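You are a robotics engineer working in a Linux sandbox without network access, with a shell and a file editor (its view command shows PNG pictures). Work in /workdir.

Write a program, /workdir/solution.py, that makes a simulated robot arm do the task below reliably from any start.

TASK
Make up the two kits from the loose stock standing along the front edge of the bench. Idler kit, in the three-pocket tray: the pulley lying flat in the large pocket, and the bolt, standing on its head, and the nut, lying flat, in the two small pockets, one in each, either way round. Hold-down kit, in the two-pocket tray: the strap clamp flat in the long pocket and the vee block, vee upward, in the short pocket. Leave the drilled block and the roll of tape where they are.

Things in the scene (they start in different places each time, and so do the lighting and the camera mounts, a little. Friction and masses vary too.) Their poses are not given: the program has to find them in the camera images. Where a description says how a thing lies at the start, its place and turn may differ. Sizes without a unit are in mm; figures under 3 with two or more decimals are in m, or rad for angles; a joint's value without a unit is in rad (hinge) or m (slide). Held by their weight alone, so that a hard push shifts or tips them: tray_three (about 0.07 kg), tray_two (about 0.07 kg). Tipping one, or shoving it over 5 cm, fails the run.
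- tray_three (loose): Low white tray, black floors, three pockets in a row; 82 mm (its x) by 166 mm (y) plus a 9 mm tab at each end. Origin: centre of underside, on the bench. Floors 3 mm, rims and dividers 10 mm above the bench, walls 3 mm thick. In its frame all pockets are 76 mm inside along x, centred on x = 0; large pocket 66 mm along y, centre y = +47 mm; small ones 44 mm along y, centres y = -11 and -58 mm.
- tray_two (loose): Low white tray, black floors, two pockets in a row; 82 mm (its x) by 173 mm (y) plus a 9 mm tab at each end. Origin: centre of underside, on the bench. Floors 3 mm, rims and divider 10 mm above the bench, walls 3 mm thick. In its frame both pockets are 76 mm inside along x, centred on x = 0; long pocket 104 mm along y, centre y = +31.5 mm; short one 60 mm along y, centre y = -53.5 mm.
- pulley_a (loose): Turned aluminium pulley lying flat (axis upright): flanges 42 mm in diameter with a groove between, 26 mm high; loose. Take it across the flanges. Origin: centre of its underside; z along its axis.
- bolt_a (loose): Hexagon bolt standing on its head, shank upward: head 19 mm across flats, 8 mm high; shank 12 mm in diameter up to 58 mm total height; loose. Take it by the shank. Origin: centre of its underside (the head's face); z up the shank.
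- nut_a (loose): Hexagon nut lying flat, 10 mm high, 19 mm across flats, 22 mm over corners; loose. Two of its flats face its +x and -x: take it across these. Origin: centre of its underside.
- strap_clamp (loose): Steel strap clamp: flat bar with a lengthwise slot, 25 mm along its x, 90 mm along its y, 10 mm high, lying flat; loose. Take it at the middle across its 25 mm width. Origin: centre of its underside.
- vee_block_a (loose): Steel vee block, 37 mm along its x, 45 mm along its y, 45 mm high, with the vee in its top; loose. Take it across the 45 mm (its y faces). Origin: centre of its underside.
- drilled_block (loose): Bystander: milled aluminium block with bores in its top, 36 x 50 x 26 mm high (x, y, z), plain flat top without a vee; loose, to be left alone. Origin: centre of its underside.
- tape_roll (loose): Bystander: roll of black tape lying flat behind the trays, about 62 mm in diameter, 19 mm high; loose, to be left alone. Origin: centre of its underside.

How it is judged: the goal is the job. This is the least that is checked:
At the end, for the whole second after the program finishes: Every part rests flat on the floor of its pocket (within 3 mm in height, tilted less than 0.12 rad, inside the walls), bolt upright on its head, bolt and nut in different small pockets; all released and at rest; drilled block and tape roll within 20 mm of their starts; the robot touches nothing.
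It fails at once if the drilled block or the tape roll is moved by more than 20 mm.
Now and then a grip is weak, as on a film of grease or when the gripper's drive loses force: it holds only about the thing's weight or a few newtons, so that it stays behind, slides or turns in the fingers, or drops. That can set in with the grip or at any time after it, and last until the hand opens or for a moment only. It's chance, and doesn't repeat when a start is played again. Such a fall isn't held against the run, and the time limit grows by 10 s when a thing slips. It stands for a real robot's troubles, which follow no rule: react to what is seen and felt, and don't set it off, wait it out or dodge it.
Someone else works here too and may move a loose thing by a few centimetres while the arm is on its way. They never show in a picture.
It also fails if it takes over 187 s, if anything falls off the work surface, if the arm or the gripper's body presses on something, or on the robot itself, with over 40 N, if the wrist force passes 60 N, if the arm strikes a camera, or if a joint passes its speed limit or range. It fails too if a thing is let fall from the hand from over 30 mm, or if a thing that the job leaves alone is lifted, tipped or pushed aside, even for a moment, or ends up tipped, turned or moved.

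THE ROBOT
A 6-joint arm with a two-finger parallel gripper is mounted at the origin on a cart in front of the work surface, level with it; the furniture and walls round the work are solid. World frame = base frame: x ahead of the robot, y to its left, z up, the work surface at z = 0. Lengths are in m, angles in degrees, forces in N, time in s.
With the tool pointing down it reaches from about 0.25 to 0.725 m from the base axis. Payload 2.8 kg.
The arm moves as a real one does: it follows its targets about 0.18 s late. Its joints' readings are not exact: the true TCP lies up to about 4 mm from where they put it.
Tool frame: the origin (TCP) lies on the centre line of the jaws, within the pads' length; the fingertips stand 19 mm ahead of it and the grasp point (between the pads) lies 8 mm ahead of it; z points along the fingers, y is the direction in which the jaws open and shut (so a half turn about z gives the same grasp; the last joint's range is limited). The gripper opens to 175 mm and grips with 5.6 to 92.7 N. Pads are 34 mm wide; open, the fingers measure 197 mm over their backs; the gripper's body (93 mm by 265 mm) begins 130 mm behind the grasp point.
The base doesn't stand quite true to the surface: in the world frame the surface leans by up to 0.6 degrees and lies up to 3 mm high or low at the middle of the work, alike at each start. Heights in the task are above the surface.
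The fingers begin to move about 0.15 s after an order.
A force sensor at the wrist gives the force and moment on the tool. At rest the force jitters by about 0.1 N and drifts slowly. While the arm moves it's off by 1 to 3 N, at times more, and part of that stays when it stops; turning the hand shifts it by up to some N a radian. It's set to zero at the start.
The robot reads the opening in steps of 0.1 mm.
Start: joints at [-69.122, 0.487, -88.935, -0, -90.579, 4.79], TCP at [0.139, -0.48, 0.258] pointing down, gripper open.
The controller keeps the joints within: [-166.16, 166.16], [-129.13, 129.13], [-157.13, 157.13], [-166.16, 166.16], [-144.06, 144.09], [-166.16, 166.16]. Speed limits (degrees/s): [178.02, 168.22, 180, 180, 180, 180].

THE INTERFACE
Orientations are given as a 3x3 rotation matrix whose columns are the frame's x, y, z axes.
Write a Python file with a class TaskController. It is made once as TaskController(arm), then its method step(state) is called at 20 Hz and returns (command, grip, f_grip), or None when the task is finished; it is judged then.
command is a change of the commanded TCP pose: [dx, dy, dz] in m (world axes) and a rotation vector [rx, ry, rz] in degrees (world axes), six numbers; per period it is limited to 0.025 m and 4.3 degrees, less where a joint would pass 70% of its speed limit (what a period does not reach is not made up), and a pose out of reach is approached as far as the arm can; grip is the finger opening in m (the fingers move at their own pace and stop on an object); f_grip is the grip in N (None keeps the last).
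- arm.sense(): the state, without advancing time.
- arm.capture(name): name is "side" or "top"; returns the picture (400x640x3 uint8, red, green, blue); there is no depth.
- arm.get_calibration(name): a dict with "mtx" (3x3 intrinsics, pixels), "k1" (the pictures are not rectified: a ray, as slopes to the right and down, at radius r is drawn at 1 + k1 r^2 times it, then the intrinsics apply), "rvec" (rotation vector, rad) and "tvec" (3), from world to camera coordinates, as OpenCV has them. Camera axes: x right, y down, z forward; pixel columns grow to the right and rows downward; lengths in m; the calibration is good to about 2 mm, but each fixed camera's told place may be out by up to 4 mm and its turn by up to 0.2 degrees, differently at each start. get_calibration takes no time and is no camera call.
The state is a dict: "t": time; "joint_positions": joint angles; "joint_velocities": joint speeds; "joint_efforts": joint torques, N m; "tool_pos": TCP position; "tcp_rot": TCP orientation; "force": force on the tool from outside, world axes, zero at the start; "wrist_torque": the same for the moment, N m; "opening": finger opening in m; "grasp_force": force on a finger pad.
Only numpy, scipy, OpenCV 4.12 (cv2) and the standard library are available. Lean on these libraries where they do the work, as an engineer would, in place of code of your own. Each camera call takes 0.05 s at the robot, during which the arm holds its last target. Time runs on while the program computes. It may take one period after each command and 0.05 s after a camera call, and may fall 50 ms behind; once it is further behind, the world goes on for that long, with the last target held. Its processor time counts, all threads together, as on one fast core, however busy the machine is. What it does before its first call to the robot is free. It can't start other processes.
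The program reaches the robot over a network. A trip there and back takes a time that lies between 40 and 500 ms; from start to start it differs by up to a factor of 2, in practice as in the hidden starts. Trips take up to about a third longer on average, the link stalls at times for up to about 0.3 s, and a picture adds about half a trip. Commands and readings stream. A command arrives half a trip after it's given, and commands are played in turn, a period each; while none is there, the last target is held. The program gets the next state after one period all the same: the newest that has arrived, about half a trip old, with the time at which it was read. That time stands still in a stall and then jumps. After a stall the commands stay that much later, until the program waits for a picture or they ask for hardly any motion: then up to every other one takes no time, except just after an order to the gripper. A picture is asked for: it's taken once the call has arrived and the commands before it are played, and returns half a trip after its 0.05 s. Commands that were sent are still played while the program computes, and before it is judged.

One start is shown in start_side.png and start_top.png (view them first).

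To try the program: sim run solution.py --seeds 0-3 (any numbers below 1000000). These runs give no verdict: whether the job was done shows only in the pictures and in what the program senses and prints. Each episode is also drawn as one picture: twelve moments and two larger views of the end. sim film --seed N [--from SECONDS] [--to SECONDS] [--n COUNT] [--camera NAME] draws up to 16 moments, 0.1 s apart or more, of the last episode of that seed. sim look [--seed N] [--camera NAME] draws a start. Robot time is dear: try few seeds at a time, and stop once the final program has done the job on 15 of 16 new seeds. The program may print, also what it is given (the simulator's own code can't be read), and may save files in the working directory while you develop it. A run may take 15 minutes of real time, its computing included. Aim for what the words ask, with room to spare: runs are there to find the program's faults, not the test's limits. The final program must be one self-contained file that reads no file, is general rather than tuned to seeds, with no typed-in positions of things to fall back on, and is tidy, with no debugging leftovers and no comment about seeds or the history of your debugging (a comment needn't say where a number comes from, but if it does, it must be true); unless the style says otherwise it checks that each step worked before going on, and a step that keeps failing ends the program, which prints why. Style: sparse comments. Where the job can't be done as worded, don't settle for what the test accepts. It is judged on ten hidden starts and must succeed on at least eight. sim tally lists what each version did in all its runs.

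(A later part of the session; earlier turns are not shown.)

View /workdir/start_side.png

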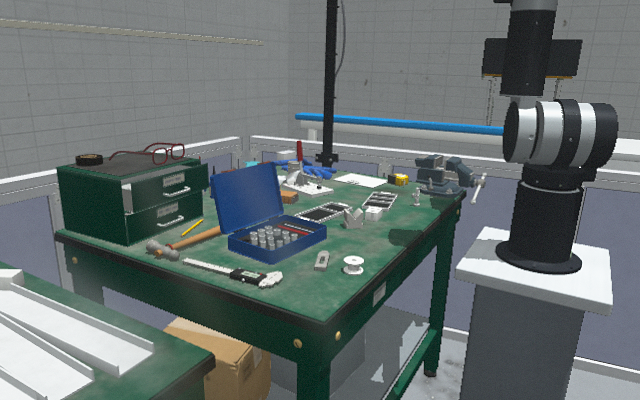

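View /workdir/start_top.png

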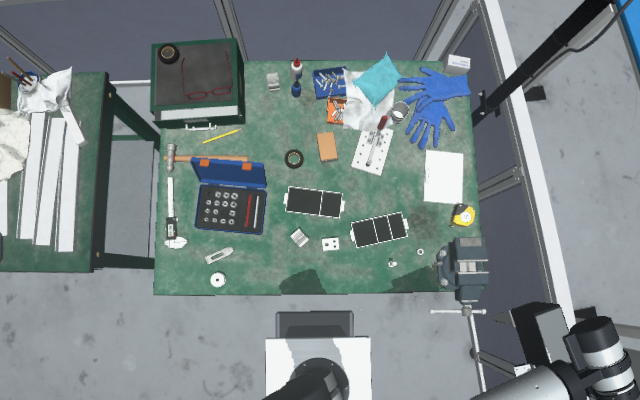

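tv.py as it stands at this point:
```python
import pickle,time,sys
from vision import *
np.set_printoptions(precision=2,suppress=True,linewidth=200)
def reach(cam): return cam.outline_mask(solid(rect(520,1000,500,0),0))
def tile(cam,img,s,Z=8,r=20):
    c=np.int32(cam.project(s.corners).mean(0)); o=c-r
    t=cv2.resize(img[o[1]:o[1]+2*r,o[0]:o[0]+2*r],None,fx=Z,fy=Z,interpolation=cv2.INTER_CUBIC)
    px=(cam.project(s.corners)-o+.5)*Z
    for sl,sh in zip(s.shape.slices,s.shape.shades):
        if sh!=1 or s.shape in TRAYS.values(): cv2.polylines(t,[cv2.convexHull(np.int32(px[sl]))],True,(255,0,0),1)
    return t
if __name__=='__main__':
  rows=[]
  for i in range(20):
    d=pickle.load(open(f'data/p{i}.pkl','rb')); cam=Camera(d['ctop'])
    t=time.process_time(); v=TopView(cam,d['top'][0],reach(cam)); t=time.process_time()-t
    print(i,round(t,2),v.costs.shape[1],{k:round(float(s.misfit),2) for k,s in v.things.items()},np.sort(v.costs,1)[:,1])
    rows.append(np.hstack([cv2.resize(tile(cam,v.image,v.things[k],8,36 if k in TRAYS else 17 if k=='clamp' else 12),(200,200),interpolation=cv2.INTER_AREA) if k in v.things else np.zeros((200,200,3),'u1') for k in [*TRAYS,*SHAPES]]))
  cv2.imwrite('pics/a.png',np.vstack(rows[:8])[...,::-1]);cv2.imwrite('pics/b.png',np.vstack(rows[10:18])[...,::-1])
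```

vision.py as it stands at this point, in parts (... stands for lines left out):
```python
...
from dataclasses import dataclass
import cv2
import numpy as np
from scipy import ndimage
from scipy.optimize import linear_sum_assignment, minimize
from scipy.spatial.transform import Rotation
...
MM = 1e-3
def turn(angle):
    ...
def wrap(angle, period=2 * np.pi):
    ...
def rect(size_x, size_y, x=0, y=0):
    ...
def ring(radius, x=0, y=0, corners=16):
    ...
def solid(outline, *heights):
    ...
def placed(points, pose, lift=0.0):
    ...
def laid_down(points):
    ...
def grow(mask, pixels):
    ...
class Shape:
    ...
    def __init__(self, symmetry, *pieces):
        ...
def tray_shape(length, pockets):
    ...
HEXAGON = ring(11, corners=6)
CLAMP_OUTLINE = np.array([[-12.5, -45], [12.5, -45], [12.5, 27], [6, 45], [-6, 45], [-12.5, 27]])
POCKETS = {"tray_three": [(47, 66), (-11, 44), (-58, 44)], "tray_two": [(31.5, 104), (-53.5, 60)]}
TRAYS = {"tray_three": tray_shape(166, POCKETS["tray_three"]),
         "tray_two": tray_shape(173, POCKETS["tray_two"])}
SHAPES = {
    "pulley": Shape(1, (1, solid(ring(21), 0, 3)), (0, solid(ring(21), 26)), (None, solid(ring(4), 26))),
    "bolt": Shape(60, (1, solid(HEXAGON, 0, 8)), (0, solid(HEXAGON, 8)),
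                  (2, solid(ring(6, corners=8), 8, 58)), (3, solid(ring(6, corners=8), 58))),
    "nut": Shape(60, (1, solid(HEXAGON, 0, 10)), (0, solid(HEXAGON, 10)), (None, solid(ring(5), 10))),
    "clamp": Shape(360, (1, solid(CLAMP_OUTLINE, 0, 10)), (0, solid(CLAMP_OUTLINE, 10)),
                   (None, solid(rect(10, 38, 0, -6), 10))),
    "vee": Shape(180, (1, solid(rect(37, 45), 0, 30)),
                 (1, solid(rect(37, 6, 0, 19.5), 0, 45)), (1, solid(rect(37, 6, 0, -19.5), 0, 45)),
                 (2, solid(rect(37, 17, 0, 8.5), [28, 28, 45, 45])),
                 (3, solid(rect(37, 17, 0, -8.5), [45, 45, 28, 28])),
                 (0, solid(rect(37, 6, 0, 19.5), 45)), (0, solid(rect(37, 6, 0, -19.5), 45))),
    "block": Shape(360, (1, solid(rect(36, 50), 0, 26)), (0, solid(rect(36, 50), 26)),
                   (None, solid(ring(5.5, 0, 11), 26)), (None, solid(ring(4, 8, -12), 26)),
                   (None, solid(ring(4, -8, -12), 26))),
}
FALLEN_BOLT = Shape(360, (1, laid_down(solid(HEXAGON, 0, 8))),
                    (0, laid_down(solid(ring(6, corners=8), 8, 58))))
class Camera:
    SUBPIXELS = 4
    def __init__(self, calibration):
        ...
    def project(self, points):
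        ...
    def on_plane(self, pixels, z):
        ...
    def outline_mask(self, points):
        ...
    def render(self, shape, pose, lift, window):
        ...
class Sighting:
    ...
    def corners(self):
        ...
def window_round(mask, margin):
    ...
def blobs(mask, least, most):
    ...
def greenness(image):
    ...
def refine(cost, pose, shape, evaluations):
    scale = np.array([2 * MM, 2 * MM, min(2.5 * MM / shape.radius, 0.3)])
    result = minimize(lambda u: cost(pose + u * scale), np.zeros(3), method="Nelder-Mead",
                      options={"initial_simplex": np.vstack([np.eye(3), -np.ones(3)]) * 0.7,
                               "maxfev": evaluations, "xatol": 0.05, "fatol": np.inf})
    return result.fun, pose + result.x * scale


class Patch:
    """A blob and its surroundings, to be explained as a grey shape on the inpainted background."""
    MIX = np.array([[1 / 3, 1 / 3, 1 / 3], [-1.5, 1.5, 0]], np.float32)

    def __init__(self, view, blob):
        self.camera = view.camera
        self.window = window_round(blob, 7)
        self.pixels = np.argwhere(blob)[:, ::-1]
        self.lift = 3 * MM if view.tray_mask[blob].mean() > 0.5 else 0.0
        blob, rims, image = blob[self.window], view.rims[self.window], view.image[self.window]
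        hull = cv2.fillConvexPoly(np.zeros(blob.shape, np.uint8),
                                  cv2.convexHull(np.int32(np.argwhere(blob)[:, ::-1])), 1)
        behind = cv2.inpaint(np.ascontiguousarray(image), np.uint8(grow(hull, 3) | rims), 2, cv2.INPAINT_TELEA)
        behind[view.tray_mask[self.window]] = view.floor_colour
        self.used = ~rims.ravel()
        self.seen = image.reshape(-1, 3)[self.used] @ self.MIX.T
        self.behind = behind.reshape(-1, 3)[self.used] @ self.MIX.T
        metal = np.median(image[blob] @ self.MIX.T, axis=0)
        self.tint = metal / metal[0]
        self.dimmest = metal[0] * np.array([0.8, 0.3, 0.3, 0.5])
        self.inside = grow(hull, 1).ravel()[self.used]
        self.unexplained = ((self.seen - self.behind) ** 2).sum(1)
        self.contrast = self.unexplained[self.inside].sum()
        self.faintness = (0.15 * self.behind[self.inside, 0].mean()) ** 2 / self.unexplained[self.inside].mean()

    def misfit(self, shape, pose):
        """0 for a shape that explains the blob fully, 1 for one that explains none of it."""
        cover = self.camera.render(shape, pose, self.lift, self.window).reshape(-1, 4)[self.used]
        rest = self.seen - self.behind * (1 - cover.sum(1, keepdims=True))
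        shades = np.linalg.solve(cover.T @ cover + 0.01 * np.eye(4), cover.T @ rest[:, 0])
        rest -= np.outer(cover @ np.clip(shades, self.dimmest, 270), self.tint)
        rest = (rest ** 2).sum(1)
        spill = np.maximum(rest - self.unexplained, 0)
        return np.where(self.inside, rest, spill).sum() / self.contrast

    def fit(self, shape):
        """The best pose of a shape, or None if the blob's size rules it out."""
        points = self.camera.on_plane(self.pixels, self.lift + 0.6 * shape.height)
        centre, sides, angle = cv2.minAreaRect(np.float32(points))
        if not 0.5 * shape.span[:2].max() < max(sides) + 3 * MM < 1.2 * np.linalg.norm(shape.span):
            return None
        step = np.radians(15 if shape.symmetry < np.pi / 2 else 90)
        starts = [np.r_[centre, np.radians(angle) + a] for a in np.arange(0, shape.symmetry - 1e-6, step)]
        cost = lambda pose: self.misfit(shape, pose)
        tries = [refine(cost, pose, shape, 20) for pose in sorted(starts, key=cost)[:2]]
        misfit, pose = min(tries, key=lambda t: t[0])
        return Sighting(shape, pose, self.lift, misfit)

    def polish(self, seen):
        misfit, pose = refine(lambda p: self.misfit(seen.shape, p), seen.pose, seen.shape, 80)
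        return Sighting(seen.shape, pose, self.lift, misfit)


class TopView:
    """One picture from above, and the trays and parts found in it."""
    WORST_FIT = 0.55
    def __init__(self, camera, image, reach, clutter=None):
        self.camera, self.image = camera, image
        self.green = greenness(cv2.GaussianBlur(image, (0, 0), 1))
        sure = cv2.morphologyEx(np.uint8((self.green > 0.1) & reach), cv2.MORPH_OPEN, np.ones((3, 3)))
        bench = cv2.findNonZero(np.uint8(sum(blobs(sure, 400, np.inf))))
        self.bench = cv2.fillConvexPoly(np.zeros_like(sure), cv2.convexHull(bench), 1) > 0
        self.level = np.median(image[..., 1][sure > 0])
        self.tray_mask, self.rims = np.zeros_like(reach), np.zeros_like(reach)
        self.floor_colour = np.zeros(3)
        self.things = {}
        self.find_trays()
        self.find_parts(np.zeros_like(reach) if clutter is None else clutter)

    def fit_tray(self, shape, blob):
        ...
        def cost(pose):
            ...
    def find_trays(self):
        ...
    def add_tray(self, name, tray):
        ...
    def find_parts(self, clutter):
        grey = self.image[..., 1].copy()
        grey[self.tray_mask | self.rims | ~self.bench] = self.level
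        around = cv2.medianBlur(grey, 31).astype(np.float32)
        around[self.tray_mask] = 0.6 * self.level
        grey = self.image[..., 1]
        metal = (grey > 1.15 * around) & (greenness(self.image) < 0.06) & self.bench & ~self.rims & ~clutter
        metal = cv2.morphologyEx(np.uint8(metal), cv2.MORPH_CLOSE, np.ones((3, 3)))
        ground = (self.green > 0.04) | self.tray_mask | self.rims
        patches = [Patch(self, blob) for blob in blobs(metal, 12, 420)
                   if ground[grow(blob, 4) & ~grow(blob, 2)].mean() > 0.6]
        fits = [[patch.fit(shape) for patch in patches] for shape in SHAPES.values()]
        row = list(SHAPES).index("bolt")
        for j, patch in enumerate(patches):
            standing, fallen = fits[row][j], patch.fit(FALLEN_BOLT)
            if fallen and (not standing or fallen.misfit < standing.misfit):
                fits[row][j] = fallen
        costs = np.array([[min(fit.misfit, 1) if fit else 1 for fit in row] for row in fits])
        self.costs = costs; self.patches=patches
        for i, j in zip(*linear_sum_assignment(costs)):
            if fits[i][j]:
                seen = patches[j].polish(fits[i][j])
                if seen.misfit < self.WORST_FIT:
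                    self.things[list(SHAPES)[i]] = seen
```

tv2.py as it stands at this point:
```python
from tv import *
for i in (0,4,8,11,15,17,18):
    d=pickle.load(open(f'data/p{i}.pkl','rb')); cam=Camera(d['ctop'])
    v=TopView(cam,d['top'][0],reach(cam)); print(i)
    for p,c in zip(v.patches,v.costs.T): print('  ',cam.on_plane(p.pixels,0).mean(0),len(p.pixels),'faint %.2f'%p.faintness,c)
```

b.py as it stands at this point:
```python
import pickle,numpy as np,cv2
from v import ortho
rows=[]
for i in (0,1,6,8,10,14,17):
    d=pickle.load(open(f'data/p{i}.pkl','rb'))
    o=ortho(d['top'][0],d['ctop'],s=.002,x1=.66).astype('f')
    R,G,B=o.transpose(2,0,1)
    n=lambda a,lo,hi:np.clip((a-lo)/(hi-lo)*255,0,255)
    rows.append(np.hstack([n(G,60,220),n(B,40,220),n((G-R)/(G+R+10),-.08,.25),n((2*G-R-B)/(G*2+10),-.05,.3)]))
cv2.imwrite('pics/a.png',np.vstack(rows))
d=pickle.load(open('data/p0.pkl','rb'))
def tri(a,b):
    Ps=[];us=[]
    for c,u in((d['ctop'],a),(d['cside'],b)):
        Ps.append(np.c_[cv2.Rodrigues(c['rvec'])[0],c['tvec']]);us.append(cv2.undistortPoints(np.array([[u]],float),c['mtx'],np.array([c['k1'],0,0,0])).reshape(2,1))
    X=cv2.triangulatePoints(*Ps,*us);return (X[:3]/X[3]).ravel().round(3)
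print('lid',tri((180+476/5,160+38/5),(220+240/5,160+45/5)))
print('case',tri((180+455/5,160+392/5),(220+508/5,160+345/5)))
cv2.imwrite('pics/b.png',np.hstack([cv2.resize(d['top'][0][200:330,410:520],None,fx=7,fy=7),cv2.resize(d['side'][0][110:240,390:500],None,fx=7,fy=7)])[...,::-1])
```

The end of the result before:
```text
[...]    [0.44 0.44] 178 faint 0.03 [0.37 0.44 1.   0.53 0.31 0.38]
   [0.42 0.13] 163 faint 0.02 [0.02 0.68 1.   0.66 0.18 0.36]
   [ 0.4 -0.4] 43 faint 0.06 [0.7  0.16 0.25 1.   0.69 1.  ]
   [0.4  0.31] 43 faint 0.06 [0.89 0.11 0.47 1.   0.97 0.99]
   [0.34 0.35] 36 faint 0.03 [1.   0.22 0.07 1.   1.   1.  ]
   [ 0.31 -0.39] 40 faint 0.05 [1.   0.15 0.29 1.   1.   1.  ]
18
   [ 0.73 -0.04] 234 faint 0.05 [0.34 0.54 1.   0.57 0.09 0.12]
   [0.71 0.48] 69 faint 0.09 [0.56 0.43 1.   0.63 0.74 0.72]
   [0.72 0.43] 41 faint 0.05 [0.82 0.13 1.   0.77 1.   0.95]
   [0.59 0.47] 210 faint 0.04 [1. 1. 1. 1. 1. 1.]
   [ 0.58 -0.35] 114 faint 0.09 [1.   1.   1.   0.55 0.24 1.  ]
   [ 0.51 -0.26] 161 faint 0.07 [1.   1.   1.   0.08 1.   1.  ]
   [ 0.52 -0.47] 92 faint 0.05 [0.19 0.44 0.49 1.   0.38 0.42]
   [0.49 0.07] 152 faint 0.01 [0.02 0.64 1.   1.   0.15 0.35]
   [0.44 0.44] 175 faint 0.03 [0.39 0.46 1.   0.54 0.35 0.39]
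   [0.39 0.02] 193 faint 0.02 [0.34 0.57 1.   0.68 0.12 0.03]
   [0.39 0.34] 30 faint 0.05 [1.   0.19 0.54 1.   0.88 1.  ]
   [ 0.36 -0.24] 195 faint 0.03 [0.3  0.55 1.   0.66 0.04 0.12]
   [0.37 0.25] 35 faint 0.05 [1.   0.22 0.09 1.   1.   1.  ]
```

```bash
cd /workdir; python3 - <<'E'
s=open('vision.py').read()
s=s.replace("self.costs = costs; self.patches=patches\n        ","")
s=s.replace('''        metal = (grey > 1.15 * around) & (greenness(self.image) < 0.06) & self.bench & ~self.rims & ~clutter
''','''        neutral = (greenness(self.image) < 0.06) & (np.ptp(self.image, axis=2) < 0.2 * grey)
        metal = (grey > 1.15 * around) & neutral & self.bench & ~self.rims & ~clutter
''')
s=s.replace('''        ground = (self.green > 0.04) | self.tray_mask | self.rims
''','''        ground = self.bare | self.tray_mask | self.rims
''')
s=s.replace('''        fits = [[patch.fit(shape) for patch in patches] for shape in SHAPES.values()]
''','''        patches = [patch for patch in patches if patch.faintness < 0.6]
        fits = [[patch.fit(shape) for patch in patches] for shape in SHAPES.values()]
''')
s=s.replace('''        self.green = greenness(cv2.GaussianBlur(image, (0, 0), 1))
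        sure = cv2.morphologyEx(np.uint8((self.green > 0.1) & reach), cv2.MORPH_OPEN, np.ones((3, 3)))
''','''        smooth = cv2.GaussianBlur(image.astype(np.float32), (0, 0), 1)
        self.green = greenness(smooth)
        self.bare = (self.green > 0.03) & (smooth[..., 2] < smooth[..., 1]) & (smooth[..., 0] < 1.1 * smooth[..., 1])
        sure = cv2.morphologyEx(np.uint8(self.bare & (self.green > 0.1) & reach), cv2.MORPH_OPEN, np.ones((3, 3)))
''')
s=s.replace("WORST_FIT = 0.55","WORST_FIT = 0.4")
s+='''
    def clutter(self):
        """Pixels that show neither the bare bench nor a thing that was recognised."""
        other = ~self.bare & grow(self.bench, 3)
        for seen in self.things.values():
            other &= ~grow(self.camera.outline_mask(seen.corners), 3)
        other &= ndimage.binary_erosion(self.bench, iterations=2)
        other = cv2.morphologyEx(np.uint8(other), cv2.MORPH_OPEN, np.ones((3, 3)))
        stands_out = np.abs(self.image[..., 1] - self.level) > 0.35 * self.level
        return np.any([np.zeros_like(self.bare)] + [ndimage.binary_fill_holes(blob)
                      for blob in blobs(other, 30, np.inf) if stands_out[blob].mean() > 0.25], axis=0)


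def side_change(camera, before, now, seen, hidden):
    """How much a thing has changed between two side pictures, shadows aside; above 1 it has moved."""
    outline = camera.outline_mask(seen.corners)
    window = window_round(outline, 8)
    area = grow(outline[window], 2) & ~hidden[window]
    if area.sum() < 20:
        return 0.0
    a, b = (cv2.GaussianBlur(image[window].astype(np.float32), (0, 0), 0.8) for image in (before, now))
    bright = np.minimum(a[..., 1], b[..., 1]) > 35
    recoloured = (bright & (np.abs(greenness(a) - greenness(b)) > 0.07))[area].mean()
    logs = [np.log(image[..., 1] + 5) for image in (a, b)]
    detail = [(image - cv2.GaussianBlur(image, (0, 0), 2))[area] for image in logs]
    likeness = np.corrcoef(*detail)[0, 1]
    return max(recoloured / 0.1, (1 - likeness) / 0.4)
'''
open('vision.py','w').write(s)
E
cat > control.py <<'E'


# ---------------------------------------------------------------- planning

TIP = 19 * MM
PAD = 34 * MM
FINGER = 11 * MM
FLOOR = 3 * MM
RIM = 10 * MM
CRUISE = 85 * MM
PARKS = [(0.27, 0.0), (0.15, 0.24), (0.17, -0.22)]


@dataclass(frozen=True)
class Part:
    tray: str
    pockets: tuple
    width: float
    tip_height: float
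    yaws: tuple
    grip: float
    light_grip: float
    speed: float


ANY_YAW = tuple(range(0, 360, 15))
PARTS = {
    "pulley": Part("tray_three", (0,), 42 * MM, 1.2 * MM, ANY_YAW, 25, 8, 0.25),
    "clamp": Part("tray_two", (0,), 25 * MM, 1.5 * MM, (90, 270), 35, 10, 0.25),
    "vee": Part("tray_two", (1,), 45 * MM, 16 * MM, (0, 180), 45, 15, 0.2),
    "nut": Part("tray_three", (1, 2), 19 * MM, 1.5 * MM, tuple(range(30, 360, 60)), 20, 8, 0.25),
    "bolt": Part("tray_three", (2, 1), 12 * MM, 24 * MM, ANY_YAW, 25, 8, 0.15),
}


def filled(size_x, size_y, x=0.0, y=0.0, step=3 * MM):
    xs, ys = (np.linspace(-s / 2, s / 2, int(s / step) + 2) for s in (size_x, size_y))
    return np.stack(np.meshgrid(xs + x, ys + y), -1).reshape(-1, 2)


def finger_prints(opening):
    return np.vstack([filled(PAD, FINGER, 0, side * (opening + FINGER) / 2) for side in (-1, 1)])


BODY_PRINT = np.vstack([filled(0.11, 0.28, step=0.01), filled(0.04, 0.06, -0.075, step=0.01)])


def wrist_angle(xy, yaw):
    """The last joint's angle with the tool pointing down."""
    return np.arctan2(xy[1], xy[0]) + np.arcsin(0.06 / np.linalg.norm(xy)) - yaw


def usable_yaws(xy, yaws):
    return [y for yaw in yaws for y in wrap(yaw) + np.array([-2, 0, 2]) * np.pi
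            if abs(wrist_angle(xy, y)) < np.radians(150)]


class BenchMap:
    """The heights of what stands on the bench, on a grid."""
    CELL = 2 * MM
    CORNER = np.array([0.1, -0.6])
    SIZE = 380, 600
    CLUTTER_HEIGHT = 55 * MM

    def __init__(self, camera, clutter):
        xy = np.indices(self.SIZE).reshape(2, -1).T * self.CELL + self.CORNER

        def seen_at(z):
            pixels = camera.project(np.c_[xy, np.full(len(xy), z)]).reshape(*self.SIZE, 2)
            return cv2.remap(np.uint8(clutter), np.float32(pixels), None, cv2.INTER_NEAREST) > 0

        self.clutter = seen_at(0.0)
        self.maybe_tall = seen_at(0.15) & grow(self.clutter, 10)
        self.clutter_room = self.room(self.clutter)
        self.heights = np.zeros(self.SIZE, np.float32)

    def draw(self, things, without=None):
        self.heights = np.float32(self.clutter * self.CLUTTER_HEIGHT)
        for name, seen in things.items():
            if name == without:
                continue
            layer = np.zeros_like(self.heights)
            cells = np.int32((seen.corners[:, 1::-1] - self.CORNER[::-1]) / self.CELL * 16)
            if name in TRAYS:
                for shade, piece in zip(seen.shape.shades, seen.shape.slices):
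                    cv2.fillConvexPoly(layer, cells[piece], FLOOR if shade else RIM, shift=4)
            else:
                cv2.fillConvexPoly(layer, cv2.convexHull(cells), seen.shape.height + seen.lift, shift=4)
            self.heights = np.maximum(self.heights, layer)

    def room(self, occupied):
        return cv2.distanceTransform(np.uint8(~occupied), cv2.DIST_L2, 5) * self.CELL

    def at(self, grid, xy):
        cells = np.clip(np.round((xy - self.CORNER) / self.CELL).astype(int), 0, np.array(self.SIZE) - 1)
        return grid[cells[..., 0], cells[..., 1]]

    def overhang(self, xy, yaw):
        """The share of the gripper's body that would hang over clutter."""
        return self.at(self.maybe_tall, BODY_PRINT @ turn(yaw).T + xy).mean()

    def route(self, start, goal, radius, shun_things):
        """Waypoints, at most one turn, round the clutter, and the highest thing near the way."""
        vias = np.vstack([(start + goal) / 2, filled(0.35, 0.7, 0.47, 0, step=0.04)])
        u = np.linspace(0, 1, 40)[:, None, None]
        paths = np.concatenate([start + (vias - start) * u, vias + (goal - vias) * u])
        steps = np.linalg.norm(np.gradient(paths, axis=0), axis=2)
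        reach = np.linalg.norm(paths, axis=2)
        toll = 1 + 400 * np.maximum(radius + 0.03 - self.at(self.clutter_room, paths), 0)
        toll += 400 * (np.maximum(0.265 - reach, 0) + np.maximum(reach - 0.69, 0))
        if shun_things:
            toll += 100 * np.maximum(radius + 0.02 - self.at(self.room(self.heights > 1.5 * RIM), paths), 0)
        costs = (steps * toll).sum(0)
        costs[1:] += 0.1
        best = costs.argmin()
        near = paths[:, best, None] + ring(radius + 0.015)[:, None].reshape(1, -1, 2) * np.array([1])
        near = np.concatenate([paths[:, best, None] + ring((radius + 0.015) * k, corners=32) for k in (0.3, 0.65, 1)], 1)
        return ([vias[best], goal] if best else [goal]), float(self.at(self.heights, near).max())


class LinearField:
    """Kalman estimate of quantities that vary linearly over the bench."""

    def __init__(self, count, offset_sd, slope_sd):
        self.count = count
        self.mean = np.zeros(3 * count)
        self.cov = np.diag(np.tile([offset_sd, slope_sd, slope_sd], count) ** 2)

    def basis(self, xy):
        return np.kron(np.eye(self.count), [1, xy[0] - 0.48, xy[1]])

    def at(self, xy):
        return self.basis(xy) @ self.mean

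    def sd(self, xy):
        basis = self.basis(xy)
        return np.sqrt(np.diag(basis @ self.cov @ basis.T).max())

    def update(self, basis, measured, noise_sd):
        """Takes in a measurement, unless it is an outlier; says whether it did."""
        surprise = measured - basis @ self.mean
        weight = np.linalg.inv(basis @ self.cov @ basis.T + noise_sd ** 2 * np.eye(len(basis)))
        if surprise @ weight @ surprise > 14:
            return False
        gain = self.cov @ basis.T @ weight
        self.mean += gain @ surprise
        self.cov -= gain @ basis @ self.cov
        return True


# ---------------------------------------------------------------- motion

class Setback(Exception):
    """A step went wrong in a way that another look and another try may mend."""


class Dropped(Setback):
    pass


class GiveUp(Exception):
    pass


def attitude(yaw, tilt):
    return Rotation.from_euler("ZXY", [yaw, np.pi, tilt])


class Hand:
    """Motions as generators that yield one command a period; a pose is (x, y, z, yaw, tilt)."""
    PERIOD = 0.05

    def __init__(self, state):
        self.state = state
        x_axis = state["tcp_rot"][:, 0]
        self.pose = np.r_[state["tool_pos"], np.arctan2(x_axis[1], x_axis[0]), 0.0]
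        self.rotation = Rotation.from_matrix(state["tcp_rot"])
        self.opening, self.force = state["opening"], 20.0
        self.held_width = None

    @property
    def push(self):
        return self.state["force"][2]

    def command(self, pose):
        rotation = attitude(*pose[3:])
        change = np.r_[pose[:3] - self.pose[:3], (rotation * self.rotation.inv()).as_rotvec(degrees=True)]
        self.pose, self.rotation = np.array(pose), rotation
        yield change
        if self.held_width is not None and self.state["opening"] < min(self.held_width - 4 * MM, 0.7 * self.held_width):
            self.held_width = None
            raise Dropped("the part slipped out of the fingers")

    def wait(self, seconds):
        for _ in range(round(seconds / self.PERIOD)):
            yield from self.command(self.pose)

    def move(self, xy=None, z=None, yaw=None, tilt=None, speed=0.35, limit=30):
        start, goal = self.pose.copy(), self.pose.copy()
        for index, value in ((slice(0, 2), xy), (2, z), (3, yaw), (4, tilt)):
            if value is not None:
                goal[index] = value
        distance, angle = np.linalg.norm((goal - start)[:3]), np.linalg.norm((goal - start)[3:])
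        ramp = 8
        periods = int(np.ceil(max(distance / speed, angle / np.radians(75)) / self.PERIOD)) + 1
        rates = np.convolve(np.ones(periods), np.hanning(ramp + 2)[1:-1])
        force = self.state["force"]
        for u in np.cumsum(rates) / rates.sum():
            yield from self.command(start + (goal - start) * u)
            if goal[2] <= start[2] and np.linalg.norm(self.state["force"] - force) > limit:
                self.resync()
                raise Setback("the hand met something on its way")

    def resync(self):
        """Makes the next command take the target back to where the arm is."""
        self.retreat = self.state["tool_pos"].copy()

    def settle(self):
        for _ in range(60):
            yield from self.command(self.pose)
            error = np.linalg.norm(self.state["tool_pos"] - self.pose[:3])
            turned = (Rotation.from_matrix(self.state["tcp_rot"]) * self.rotation.inv()).magnitude()
            if error < 2 * MM and turned < 0.01 and np.abs(self.state["joint_velocities"]).max() < 0.5:
                return
        raise Setback("the arm did not reach its target")

    def feel_down(self, lowest, unloaded, expected_below=np.inf):
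        """Creeps down to a contact and returns its height, or None if there is none.

        The target leads the newest reading by so little that the stiff arm cannot press hard,
        however late that reading is. Above expected_below only a firm resistance counts.
        """
        lead = 3.6 * MM * np.linalg.norm(self.pose[:2])
        sag = self.state["tool_pos"][2] - self.pose[2]
        sag = min(sag, 0.0)
        stuck = 0
        while True:
            z = self.state["tool_pos"][2]
            pose = self.pose.copy()
            pose[2] = np.clip(z - sag - lead, pose[2] - 0.25 * MM, pose[2])
            stuck = stuck + 1 if pose[2] > self.pose[2] - 0.01 * MM and self.push - unloaded > 2.5 else 0
            if (self.push - unloaded > 2.5 and z < expected_below) or stuck > 20:
                pose[2] = z
                yield from self.command(pose)
                return z
            if z < lowest:
                return None
            yield from self.command(pose)

    def set_fingers(self, opening, speed=None):
        if speed:
            count = int(abs(opening - self.opening) / speed / self.PERIOD) + 1
            for self.opening in np.linspace(self.opening, opening, count + 1)[1:]:
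                yield from self.command(self.pose)
        self.opening = opening

    def await_fingers(self):
        for _ in range(60):
            if abs(self.state["opening"] - self.opening) < 1 * MM:
                return
            yield from self.command(self.pose)

    def close(self, width, force):
        """Closes gently on a thing and returns the opening at which the fingers stop."""
        self.force = 8
        yield from self.set_fingers(max(width - 6 * MM, 0.0), speed=0.05)
        self.opening, self.force = 0.0, force
        readings = {}
        for _ in range(50):
            yield from self.command(self.pose)
            readings[self.state["t"]] = self.state["opening"]
            recent = list(readings.values())[-5:]
            squeezing = self.state["grasp_force"] > 0.7 * force or len(readings) > 25
            if len(recent) == 5 and np.ptp(recent) < 0.25 * MM and (squeezing or recent[-1] < 2 * MM):
                break
        return self.state["opening"]

    def release(self, gap):
        self.held_width, self.opening = None, self.state["opening"]
        yield from self.set_fingers(self.opening + 2 * gap, speed=0.04)
        yield from self.await_fingers()

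    def outline(self):
        """Corners of a box round the fingers."""
        half = np.array([PAD / 2, self.opening / 2 + FINGER if self.held_width is None else self.held_width / 2 + FINGER])
        box = solid(rect(*(2 * half / MM + 12)), -130, TIP / MM + 6)
        return self.rotation.apply(box) + self.pose[:3]


# ---------------------------------------------------------------- the job

@dataclass
class Grasp:
    """Where a part was seen and where the hand took it."""
    seen: Sighting
    xy: np.ndarray
    yaw: float
    tip_height: float


class TaskController:
    TRIES = 5

    def __init__(self, arm):
        self.arm = arm
        self.top, self.side = (Camera(arm.get_calibration(name)) for name in ("top", "side"))
        self.reach = self.top.outline_mask(solid(rect(520, 1000, 500, 0), 0))
        self.hand = Hand(arm.sense())
        self.offset = LinearField(2, 4 * MM, 0.004)
        self.surface = LinearField(1, 3.5 * MM, 0.007)
        self.clutter = self.map = self.side_before = self.last_move = None
        self.things = {}
        self.job = self.run()

    def step(self, state):
        self.hand.state = state
        try:
            return next(self.job), self.hand.opening, self.hand.force
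        except StopIteration:
            return None

    def say(self, text):
        print(f"{self.hand.state['t']:6.1f} s  {text}")

    def run(self):
        try:
            self.look()
            self.hand.opening = 0.06
            yield from self.hand.move((0.28, -0.15), 0.17, -0.5)
            if self.missing():
                yield from self.survey()
            yield from self.make_kits()
            self.say("both kits are made up")
        except (GiveUp, Setback) as reason:
            self.say(f"stopped: {reason}")
        yield from self.hand.wait(0.3)

    def make_kits(self):
        tries = dict.fromkeys(PARTS, 0)
        rehearsals = 0
        while todo := [name for name in PARTS if not self.is_home(name)]:
            name = todo[0]
            rehearse = name == "pulley" and rehearsals < 2 and self.offset.sd(self.things[name].pose) > 2.5 * MM
            rehearsals += rehearse
            tries[name] += not rehearse
            if tries[name] > self.TRIES:
                raise GiveUp(f"the {name} is not in its pocket after {self.TRIES} tries")
            try:
                yield from (self.turn_in_place(name) if rehearse else self.stow(name))
            except Setback as reason:
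                self.say(f"{name}: {reason}")
                yield from self.back_off()
            yield from self.survey()

    # ---- seeing

    def look(self):
        self.side_before = self.arm.capture("side")
        view = TopView(self.top, self.arm.capture("top"), self.reach, self.clutter)
        if self.clutter is None:
            self.clutter = view.clutter()
            self.map = BenchMap(self.top, self.clutter)
        self.in_view = set(view.things)
        self.things.update(view.things)
        self.map.draw(self.things)

    def missing(self):
        return [name for name in (*TRAYS, *PARTS) if name not in self.in_view]

    def survey(self):
        """Takes the arm out of the top camera's way and finds the trays and parts."""
        unseen = {*TRAYS, *PARTS}
        for park in np.array(PARKS):
            yield from self.travel(park, np.arctan2(park[1], park[0]))
            yield from self.hand.wait(0.1)
            self.look()
            unseen -= self.in_view
            if not unseen:
                return self.learn_offset()
        raise GiveUp(f"cannot find {', '.join(sorted(unseen))}")

    def learn_offset(self):
        """Refines the camera-to-arm offset from where the part last put down turns out to be.

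        The jaws centred it across the pads; along them it kept its distance from the TCP.
        """
        if self.last_move:
            name, grasp, xy, yaw = self.last_move
            carried = np.outer(turn(yaw)[:, 0], turn(grasp.yaw)[:, 0])
            measured = self.things[name].pose[:2] - xy - carried @ (grasp.seen.pose[:2] - grasp.xy)
            self.offset.update(self.offset.basis(xy) - carried @ self.offset.basis(grasp.xy), measured, 0.9 * MM)
        self.last_move = None

    def has_moved(self, name, hidden):
        now = self.arm.capture("side")
        change = side_change(self.side, self.side_before, now, self.things[name], hidden)
        return change > 1

    def pocket_of(self, name):
        """The pocket of its own tray that a part stands in, clear of the walls, or None."""
        seen, tray = self.things[name], self.things[PARTS[name].tray]
        corners = (seen.corners[:, :2] - tray.pose[:2]) @ turn(tray.pose[2]) / MM
        for pocket in PARTS[name].pockets:
            y, size = POCKETS[PARTS[name].tray][pocket]
            if seen.shape is SHAPES[name] and (np.abs(corners - [0, y]) < [37.5, size / 2 - 0.5]).all():
                return pocket
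        return None

    def is_home(self, name):
        pocket = self.pocket_of(name)
        return pocket is not None and not (name == "bolt" and pocket == self.pocket_of("nut"))

    def pocket_centre(self, name):
        """The centre of the emptiest pocket that suits a part."""
        part = PARTS[name]
        tray = self.things[part.tray]
        centres = [tray.pose[:2] + turn(tray.pose[2])[:, 1] * POCKETS[part.tray][k][0] * MM for k in part.pockets]
        area = filled(0.06, 0.034) @ turn(tray.pose[2]).T
        return min(centres, key=lambda xy: (self.map.at(self.map.heights, area + xy) > 1.1 * RIM).sum())

    # ---- moving about

    def for_arm(self, xy):
        return xy[:2] - self.offset.at(xy)

    def tcp_height(self, xy, tip_height):
        return self.surface.at(xy)[0] + tip_height + TIP

    def rise(self, tip_height, speed=0.25):
        z = self.tcp_height(self.hand.pose, tip_height)
        if z > self.hand.pose[2] + 2 * MM:
            yield from self.hand.move(z=z, speed=speed)

    def follow(self, waypoints, z, yaw, speed):
        lengths = np.linalg.norm(np.diff([self.hand.pose[:2], *waypoints], axis=0), axis=1) + 1e-6
        start = self.hand.pose.copy()
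        for xy, u in zip(waypoints, np.cumsum(lengths) / lengths.sum()):
            yield from self.hand.move(xy, start[2] + (z - start[2]) * u, start[3] + (yaw - start[3]) * u, speed=speed)

    def travel(self, xy, yaw):
        yield from self.rise(CRUISE)
        waypoints, _ = self.map.route(self.hand.pose[:2], xy, 0.05, shun_things=False)
        yield from self.follow(waypoints, self.tcp_height(xy, CRUISE), yaw, 0.35)

    def carry(self, name, grasp, xy, yaw):
        """Carries a part high enough that it clears everything even if it slides down in the fingers."""
        shape = grasp.seen.shape
        radius = max(shape.radius, np.hypot(PAD / 2, PARTS[name].width / 2 + FINGER))
        waypoints, highest = self.map.route(self.hand.pose[:2], xy, radius, shun_things=True)
        tip_height = max(highest, RIM) + shape.height + 10 * MM
        yield from self.rise(tip_height, speed=0.1)
        yield from self.follow(waypoints, self.tcp_height(xy, tip_height), yaw, PARTS[name].speed)

    def back_off(self):
        self.last_move = None
        if self.hand.held_width is not None or self.hand.opening == 0:
            yield from self.hand.release(4 * MM)
        yield from self.rise(CRUISE, speed=0.15)

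    # ---- picking and placing

    def choose_grasp(self, name, tip_height, then_turn=False):
        """The yaw and opening that leave the fingers most room, and that room."""
        part, seen = PARTS[name], self.things[name]
        xy = seen.pose[:2]
        self.map.draw(self.things, without=name)
        room = self.map.room(self.map.heights > max(seen.lift + tip_height - 4 * MM, FLOOR + 1 * MM))
        enough = 9 * MM + 2 * self.offset.sd(xy)

        def free(yaw, opening):
            return self.map.at(room, finger_prints(opening) @ turn(yaw).T + xy).min()

        options = []
        for yaw in usable_yaws(xy, seen.pose[2] + np.radians(part.yaws)):
            cost = 0.05 * self.map.overhang(xy, yaw) + 1 * MM * abs(yaw - np.pi / 4)
            if then_turn:
                cost += max(enough - free(yaw + np.pi / 2, part.width + 10 * MM), 0)
                cost += 1.0 * (abs(wrist_angle(xy, yaw + np.pi / 2)) > np.radians(150))
            for gap in np.arange(3, 26, 2) * MM:
                clear = min(free(yaw, part.width + 2 * gap), gap)
                options.append((min(clear, enough) + 0.05 * clear - cost, yaw, part.width + 2 * gap, clear))
        return max(options)[1:]

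    def approach(self, name, tip_height, then_turn):
        """Brings the open hand over a part, making sure that the part is still where it was seen."""
        for _ in range(4):
            seen = self.things[name]
            yaw, self.hand.opening, room = self.choose_grasp(name, tip_height, then_turn)
            yield from self.travel(self.for_arm(seen.pose), yaw)
            now = self.arm.capture("side")
            if not self.has_moved(name, now):
                return room
            self.say(f"the {name} may have been moved")
            yield from self.survey()
            if np.linalg.norm(self.things[name].pose[:2] - seen.pose[:2]) < 2 * MM:
                self.side_before = now
        raise Setback("it does not stay where it was seen")

    def has_moved(self, name, now, held=None):
        hidden = self.side.outline_mask(self.hand.outline())
        if held is not None:
            hidden |= grow(self.side.outline_mask(held), 4)
        return side_change(self.side, self.side_before, now, self.things[name], hidden) > 1

    def pick(self, name, then_turn=False):
        part, hand = PARTS[name], self.hand
        if self.things[name].shape is FALLEN_BOLT:
            raise GiveUp("the bolt lies on its side")
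        room = yield from self.approach(name, part.tip_height, then_turn)
        seen, xy = self.things[name], hand.pose[:2].copy()
        doubt = 1 * MM + 2.5 * self.surface.sd(xy)
        yield from hand.await_fingers()
        tip_height = part.tip_height
        if tip_height > RIM and room > 4 * MM:
            yield from hand.move(z=self.tcp_height(xy, seen.lift + tip_height), speed=0.12)
        else:
            clear = seen.lift if room > 4 * MM else min(seen.lift + seen.shape.height, 2 * RIM)
            yield from hand.move(z=self.tcp_height(xy, clear + doubt), speed=0.12)
            yield from hand.settle()
            z = yield from hand.feel_down(self.tcp_height(xy, max(tip_height - RIM, -2 * doubt)), hand.push)
            if z is not None:
                touched = self.surface.update(self.surface.basis(xy), z - TIP - seen.lift, 0.5 * MM)
                if not touched and z > self.tcp_height(xy, seen.lift + seen.shape.height - 3 * MM):
                    raise Setback("a finger came down on something")
                yield from hand.move(z=z + min(tip_height, 1.5 * MM))
        width = yield from hand.close(part.width, part.grip)
        if not -2 * MM < width - part.width < 3.5 * MM:
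            raise Setback(f"the fingers closed at {width / MM:.1f} mm")
        hand.held_width = width
        return Grasp(seen, xy, hand.pose[3], hand.pose[2] - self.tcp_height(xy, seen.lift))

    def set_down(self, name, grasp, floor):
        """Lowers a part in a light grip, which lets it right itself if it has slid or turned, and lets go."""
        part, hand = PARTS[name], self.hand
        xy = hand.pose[:2].copy()
        doubt = 1 * MM + 2.5 * self.surface.sd(xy)
        resting = self.tcp_height(xy, floor + grasp.tip_height)
        safe = max(resting, self.tcp_height(xy, RIM if floor else 0.0)) + doubt
        hand.force = part.light_grip
        yield from hand.settle()
        unloaded = hand.push
        yield from hand.move(z=safe, speed=0.06)
        yield from hand.settle()
        if abs(hand.push - unloaded) < 3:
            unloaded = hand.push
        z = yield from hand.feel_down(resting - doubt - RIM, unloaded, resting + doubt)
        if z is None or z > resting + doubt:
            raise Setback("it did not come to rest where it should")
        yield from hand.wait(0.2)
        yield from hand.release(2.5 * MM if grasp.tip_height < RIM else 6 * MM)
        self.last_move = name, grasp, xy, hand.pose[3]
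        yield from hand.move(z=hand.pose[2] + grasp.seen.shape.height - grasp.tip_height + 4 * MM, speed=0.1)

    def turn_in_place(self, name):
        """Puts a part back a quarter turn round, which reveals the offset between camera and arm."""
        grasp = yield from self.pick(name, then_turn=True)
        yield from self.carry(name, grasp, grasp.xy, grasp.yaw + np.pi / 2)
        yield from self.set_down(name, grasp, grasp.seen.lift)

    def stow(self, name):
        part, hand = PARTS[name], self.hand
        grasp = yield from self.pick(name)
        for _ in range(4):
            tray = self.things[part.tray]
            self.map.draw(self.things, without=name)
            centre = self.pocket_centre(name)
            yaw = min(usable_yaws(centre, tray.pose[2] + np.radians([90, 270])),
                      key=lambda y: 30 * self.map.overhang(centre, y) + abs(y - hand.pose[3]))
            slack = turn(grasp.yaw)[:, 0] @ (self.for_arm(grasp.seen.pose) - grasp.xy)
            yield from self.carry(name, grasp, self.for_arm(centre) - slack * turn(yaw)[:, 0], yaw)
            now = self.arm.capture("side")
            held_pose = np.r_[centre, grasp.seen.pose[2] + yaw - grasp.yaw]
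            held = placed(grasp.seen.shape.points, held_pose, hand.pose[2] - TIP - grasp.tip_height)
            if not self.has_moved(part.tray, now, held):
                yield from self.set_down(name, grasp, FLOOR)
                return
            self.say(f"{part.tray} may have been moved")
            yield from self.carry(name, grasp, np.array([0.33, 0.0]), 0.0)
            self.look()
            if np.linalg.norm(self.things[part.tray].pose[:2] - tray.pose[:2]) < 2 * MM:
                self.side_before = now
        raise GiveUp(f"{part.tray} does not stay where it was seen")
E
cat > devtail.py <<'E'


import pickle, os, time
_Base = TaskController
_sc = side_change
_LOG = dict(states=[], pics=[], changes=[], looks=[])
def side_change(camera, before, now, seen, hidden):
    c = _sc(camera, before, now, seen, hidden)
    nm = [k for k, v in {**SHAPES, **TRAYS}.items() if v is seen.shape]
    _LOG['changes'].append((before, now, nm, seen.pose, seen.lift, hidden, c))
    print('        change', nm, round(float(c), 2))
    return c
class _Arm:
    def __init__(s, arm): s.a = arm
    def __getattr__(s, k): return getattr(s.a, k)
    def capture(s, n):
        im = s.a.capture(n); _LOG['pics'].append((n, _LOG['states'][-1][0]['t'] if _LOG['states'] else 0, im)); return im
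class TaskController(_Base):
    def __init__(s, arm):
        _LOG['cal'] = {n: arm.get_calibration(n) for n in ('top', 'side')}
        super().__init__(_Arm(arm))
    def look(s):
        old = dict(s.things); super().look()
        mv = {k: np.round((v.pose[:2] - old[k].pose[:2]) / MM, 1).tolist() for k, v in s.things.items() if k in old and np.linalg.norm(v.pose[:2] - old[k].pose[:2]) > 1.5 * MM}
        s.say(f"look moved={mv} missing={s.missing()} worst={max(v.misfit for k, v in s.things.items() if k in SHAPES):.2f}")
    def learn_offset(s):
        lm = s.last_move; super().learn_offset()
        if lm:
            n = lm[0]; tr = s.things[PARTS[n].tray]
            rel = (s.things[n].pose[:2] - tr.pose[:2]) @ turn(tr.pose[2]) / MM
            rel[1] -= min((y for y, _ in POCKETS[PARTS[n].tray]), key=lambda y: abs(y - rel[1]))
            print('        ', n, 'in pocket', rel.round(1), 'yaw', np.degrees(wrap(s.things[n].pose[2]-tr.pose[2],np.pi)).round(1), 'offset', (s.offset.at(lm[2]) / MM).round(1), 'surf', (s.surface.mean / MM).round(1))
    def pick(s, name, *a, **k):
        g = yield from super().pick(name, *a, **k)
        s.say(f"picked {name} w={s.hand.held_width/MM:.1f} F={s.hand.state['grasp_force']:.1f} tip={g.tip_height/MM:.1f} yaw={np.degrees(g.yaw):.0f}")
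        return g
    def step(s, st):
        try: r = super().step(st)
        except Exception:
            import traceback; print(traceback.format_exc()); r = None
        _LOG['states'].append((st, s.hand.pose.copy(), s.hand.opening, s.hand.force))
        if r is None:
            fn = 'logs/r%d.pkl' % len(os.listdir('logs')); pickle.dump(_LOG, open(fn, 'wb')); print(fn)
        return r
E
cat > mk.sh <<'E'
cat vision.py control.py > solution.py; cat solution.py devtail.py > dev.py
E
sh mk.sh
cat > tv2.py <<'E'
from tv import *
ims=[]
for i in range(20):
    d=pickle.load(open(f'data/p{i}.pkl','rb')); cam=Camera(d['ctop'])
    t=time.process_time();v=TopView(cam,d['top'][0],reach(cam)); c=v.clutter()
    print(i,round(time.process_time()-t,2),{k:round(float(s.misfit),2) for k,s in v.things.items()})
    im=v.image.copy(); im[c]=im[c]*.4+np.array([150,0,150]); im[~v.bench]//=2
    for k,s in v.things.items(): cv2.putText(im,k,tuple(np.int32(cam.project(s.corners).mean(0))+[5,-5]),0,.35,(255,255,0))
    ims.append(im[110:310,130:520])
cv2.imwrite('pics/a.png',np.vstack([np.hstack(ims[i:i+4]) for i in range(0,20,4)])[...,::-1])
E
OMP_NUM_THREADS=1 python3 tv2.py
```

View /workdir/pics/a.png

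```text
0 1.23 {'tray_three': 0.3, 'tray_two': 0.31, 'pulley': 0.02, 'bolt': 0.08, 'nut': 0.06, 'clamp': 0.05, 'vee': 0.05, 'block': 0.02}
1 1.12 {'tray_three': 0.31, 'tray_two': 0.31, 'pulley': 0.01, 'bolt': 0.07, 'nut': 0.07, 'clamp': 0.04, 'vee': 0.04, 'block': 0.03}
2 1.01 {'tray_three': 0.28, 'tray_two': 0.29, 'pulley': 0.02, 'bolt': 0.11, 'nut': 0.1, 'clamp': 0.13, 'vee': 0.04, 'block': 0.04}
3 1.1 {'tray_three': 0.31, 'tray_two': 0.3, 'pulley': 0.01, 'bolt': 0.06, 'nut': 0.05, 'clamp': 0.06, 'vee': 0.02, 'block': 0.02}
4 1.21 {'tray_three': 0.25, 'tray_two': 0.24, 'pulley': 0.03, 'bolt': 0.18, 'nut': 0.11, 'clamp': 0.05, 'vee': 0.07, 'block': 0.03}
5 1.31 {'tray_three': 0.25, 'tray_two': 0.25, 'pulley': 0.03, 'bolt': 0.07, 'nut': 0.07, 'clamp': 0.04, 'vee': 0.02, 'block': 0.03}
6 0.91 {'tray_three': 0.29, 'tray_two': 0.3, 'pulley': 0.03, 'bolt': 0.06, 'nut': 0.08, 'clamp': 0.08, 'vee': 0.06, 'block': 0.02}
7 1.07 {'tray_three': 0.29, 'tray_two': 0.28, 'pulley': 0.02, 'bolt': 0.06, 'nut': 0.1, 'clamp': 0.11, 'vee': 0.03, 'block': 0.02}
8 1.27 {'tray_three': 0.25, 'tray_two': 0.25, 'pulley': 0.03, 'bolt': 0.06, 'nut': 0.06, 'clamp': 0.1, 'vee': 0.05, 'block': 0.03}
9 1.14 {'tray_three': 0.28, 'tray_two': 0.28, 'pulley': 0.03, 'bolt': 0.08, 'nut': 0.06, 'clamp': 0.07, 'vee': 0.02, 'block': 0.03}
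10 1.1 {'tray_three': 0.32, 'tray_two': 0.32, 'pulley': 0.02, 'bolt': 0.04, 'nut': 0.05, 'clamp': 0.06, 'vee': 0.05, 'block': 0.02}
11 1.11 {'tray_three': 0.32, 'tray_two': 0.31, 'pulley': 0.01, 'bolt': 0.09, 'nut': 0.11, 'clamp': 0.11, 'vee': 0.03, 'block': 0.02}
12 1.12 {'tray_three': 0.29, 'tray_two': 0.27, 'pulley': 0.02, 'bolt': 0.05, 'nut': 0.07, 'clamp': 0.06, 'vee': 0.03, 'block': 0.02}
13 1.14 {'tray_three': 0.33, 'tray_two': 0.31, 'pulley': 0.02, 'bolt': 0.05, 'nut': 0.1, 'clamp': 0.05, 'vee': 0.03, 'block': 0.02}
14 1.18 {'tray_three': 0.31, 'tray_two': 0.31, 'pulley': 0.03, 'bolt': 0.07, 'nut': 0.09, 'clamp': 0.05, 'vee': 0.02, 'block': 0.03}
15 1.38 {'tray_three': 0.25, 'tray_two': 0.27, 'pulley': 0.04, 'bolt': 0.09, 'nut': 0.08, 'clamp': 0.06, 'vee': 0.02, 'block': 0.06}
16 1.1 {'tray_three': 0.27, 'tray_two': 0.26, 'pulley': 0.02, 'bolt': 0.06, 'nut': 0.06, 'clamp': 0.07, 'vee': 0.03, 'block': 0.03}
17 1.06 {'tray_three': 0.33, 'tray_two': 0.34, 'pulley': 0.02, 'bolt': 0.11, 'nut': 0.06, 'clamp': 0.06, 'vee': 0.05, 'block': 0.02}
18 1.09 {'tray_three': 0.3, 'tray_two': 0.3, 'pulley': 0.01, 'bolt': 0.18, 'nut': 0.09, 'clamp': 0.08, 'vee': 0.04, 'block': 0.02}
19 1.07 {'tray_three': 0.31, 'tray_two': 0.32, 'pulley': 0.02, 'bolt': 0.11, 'nut': 0.05, 'clamp': 0.08, 'vee': 0.03, 'block': 0.02}
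```

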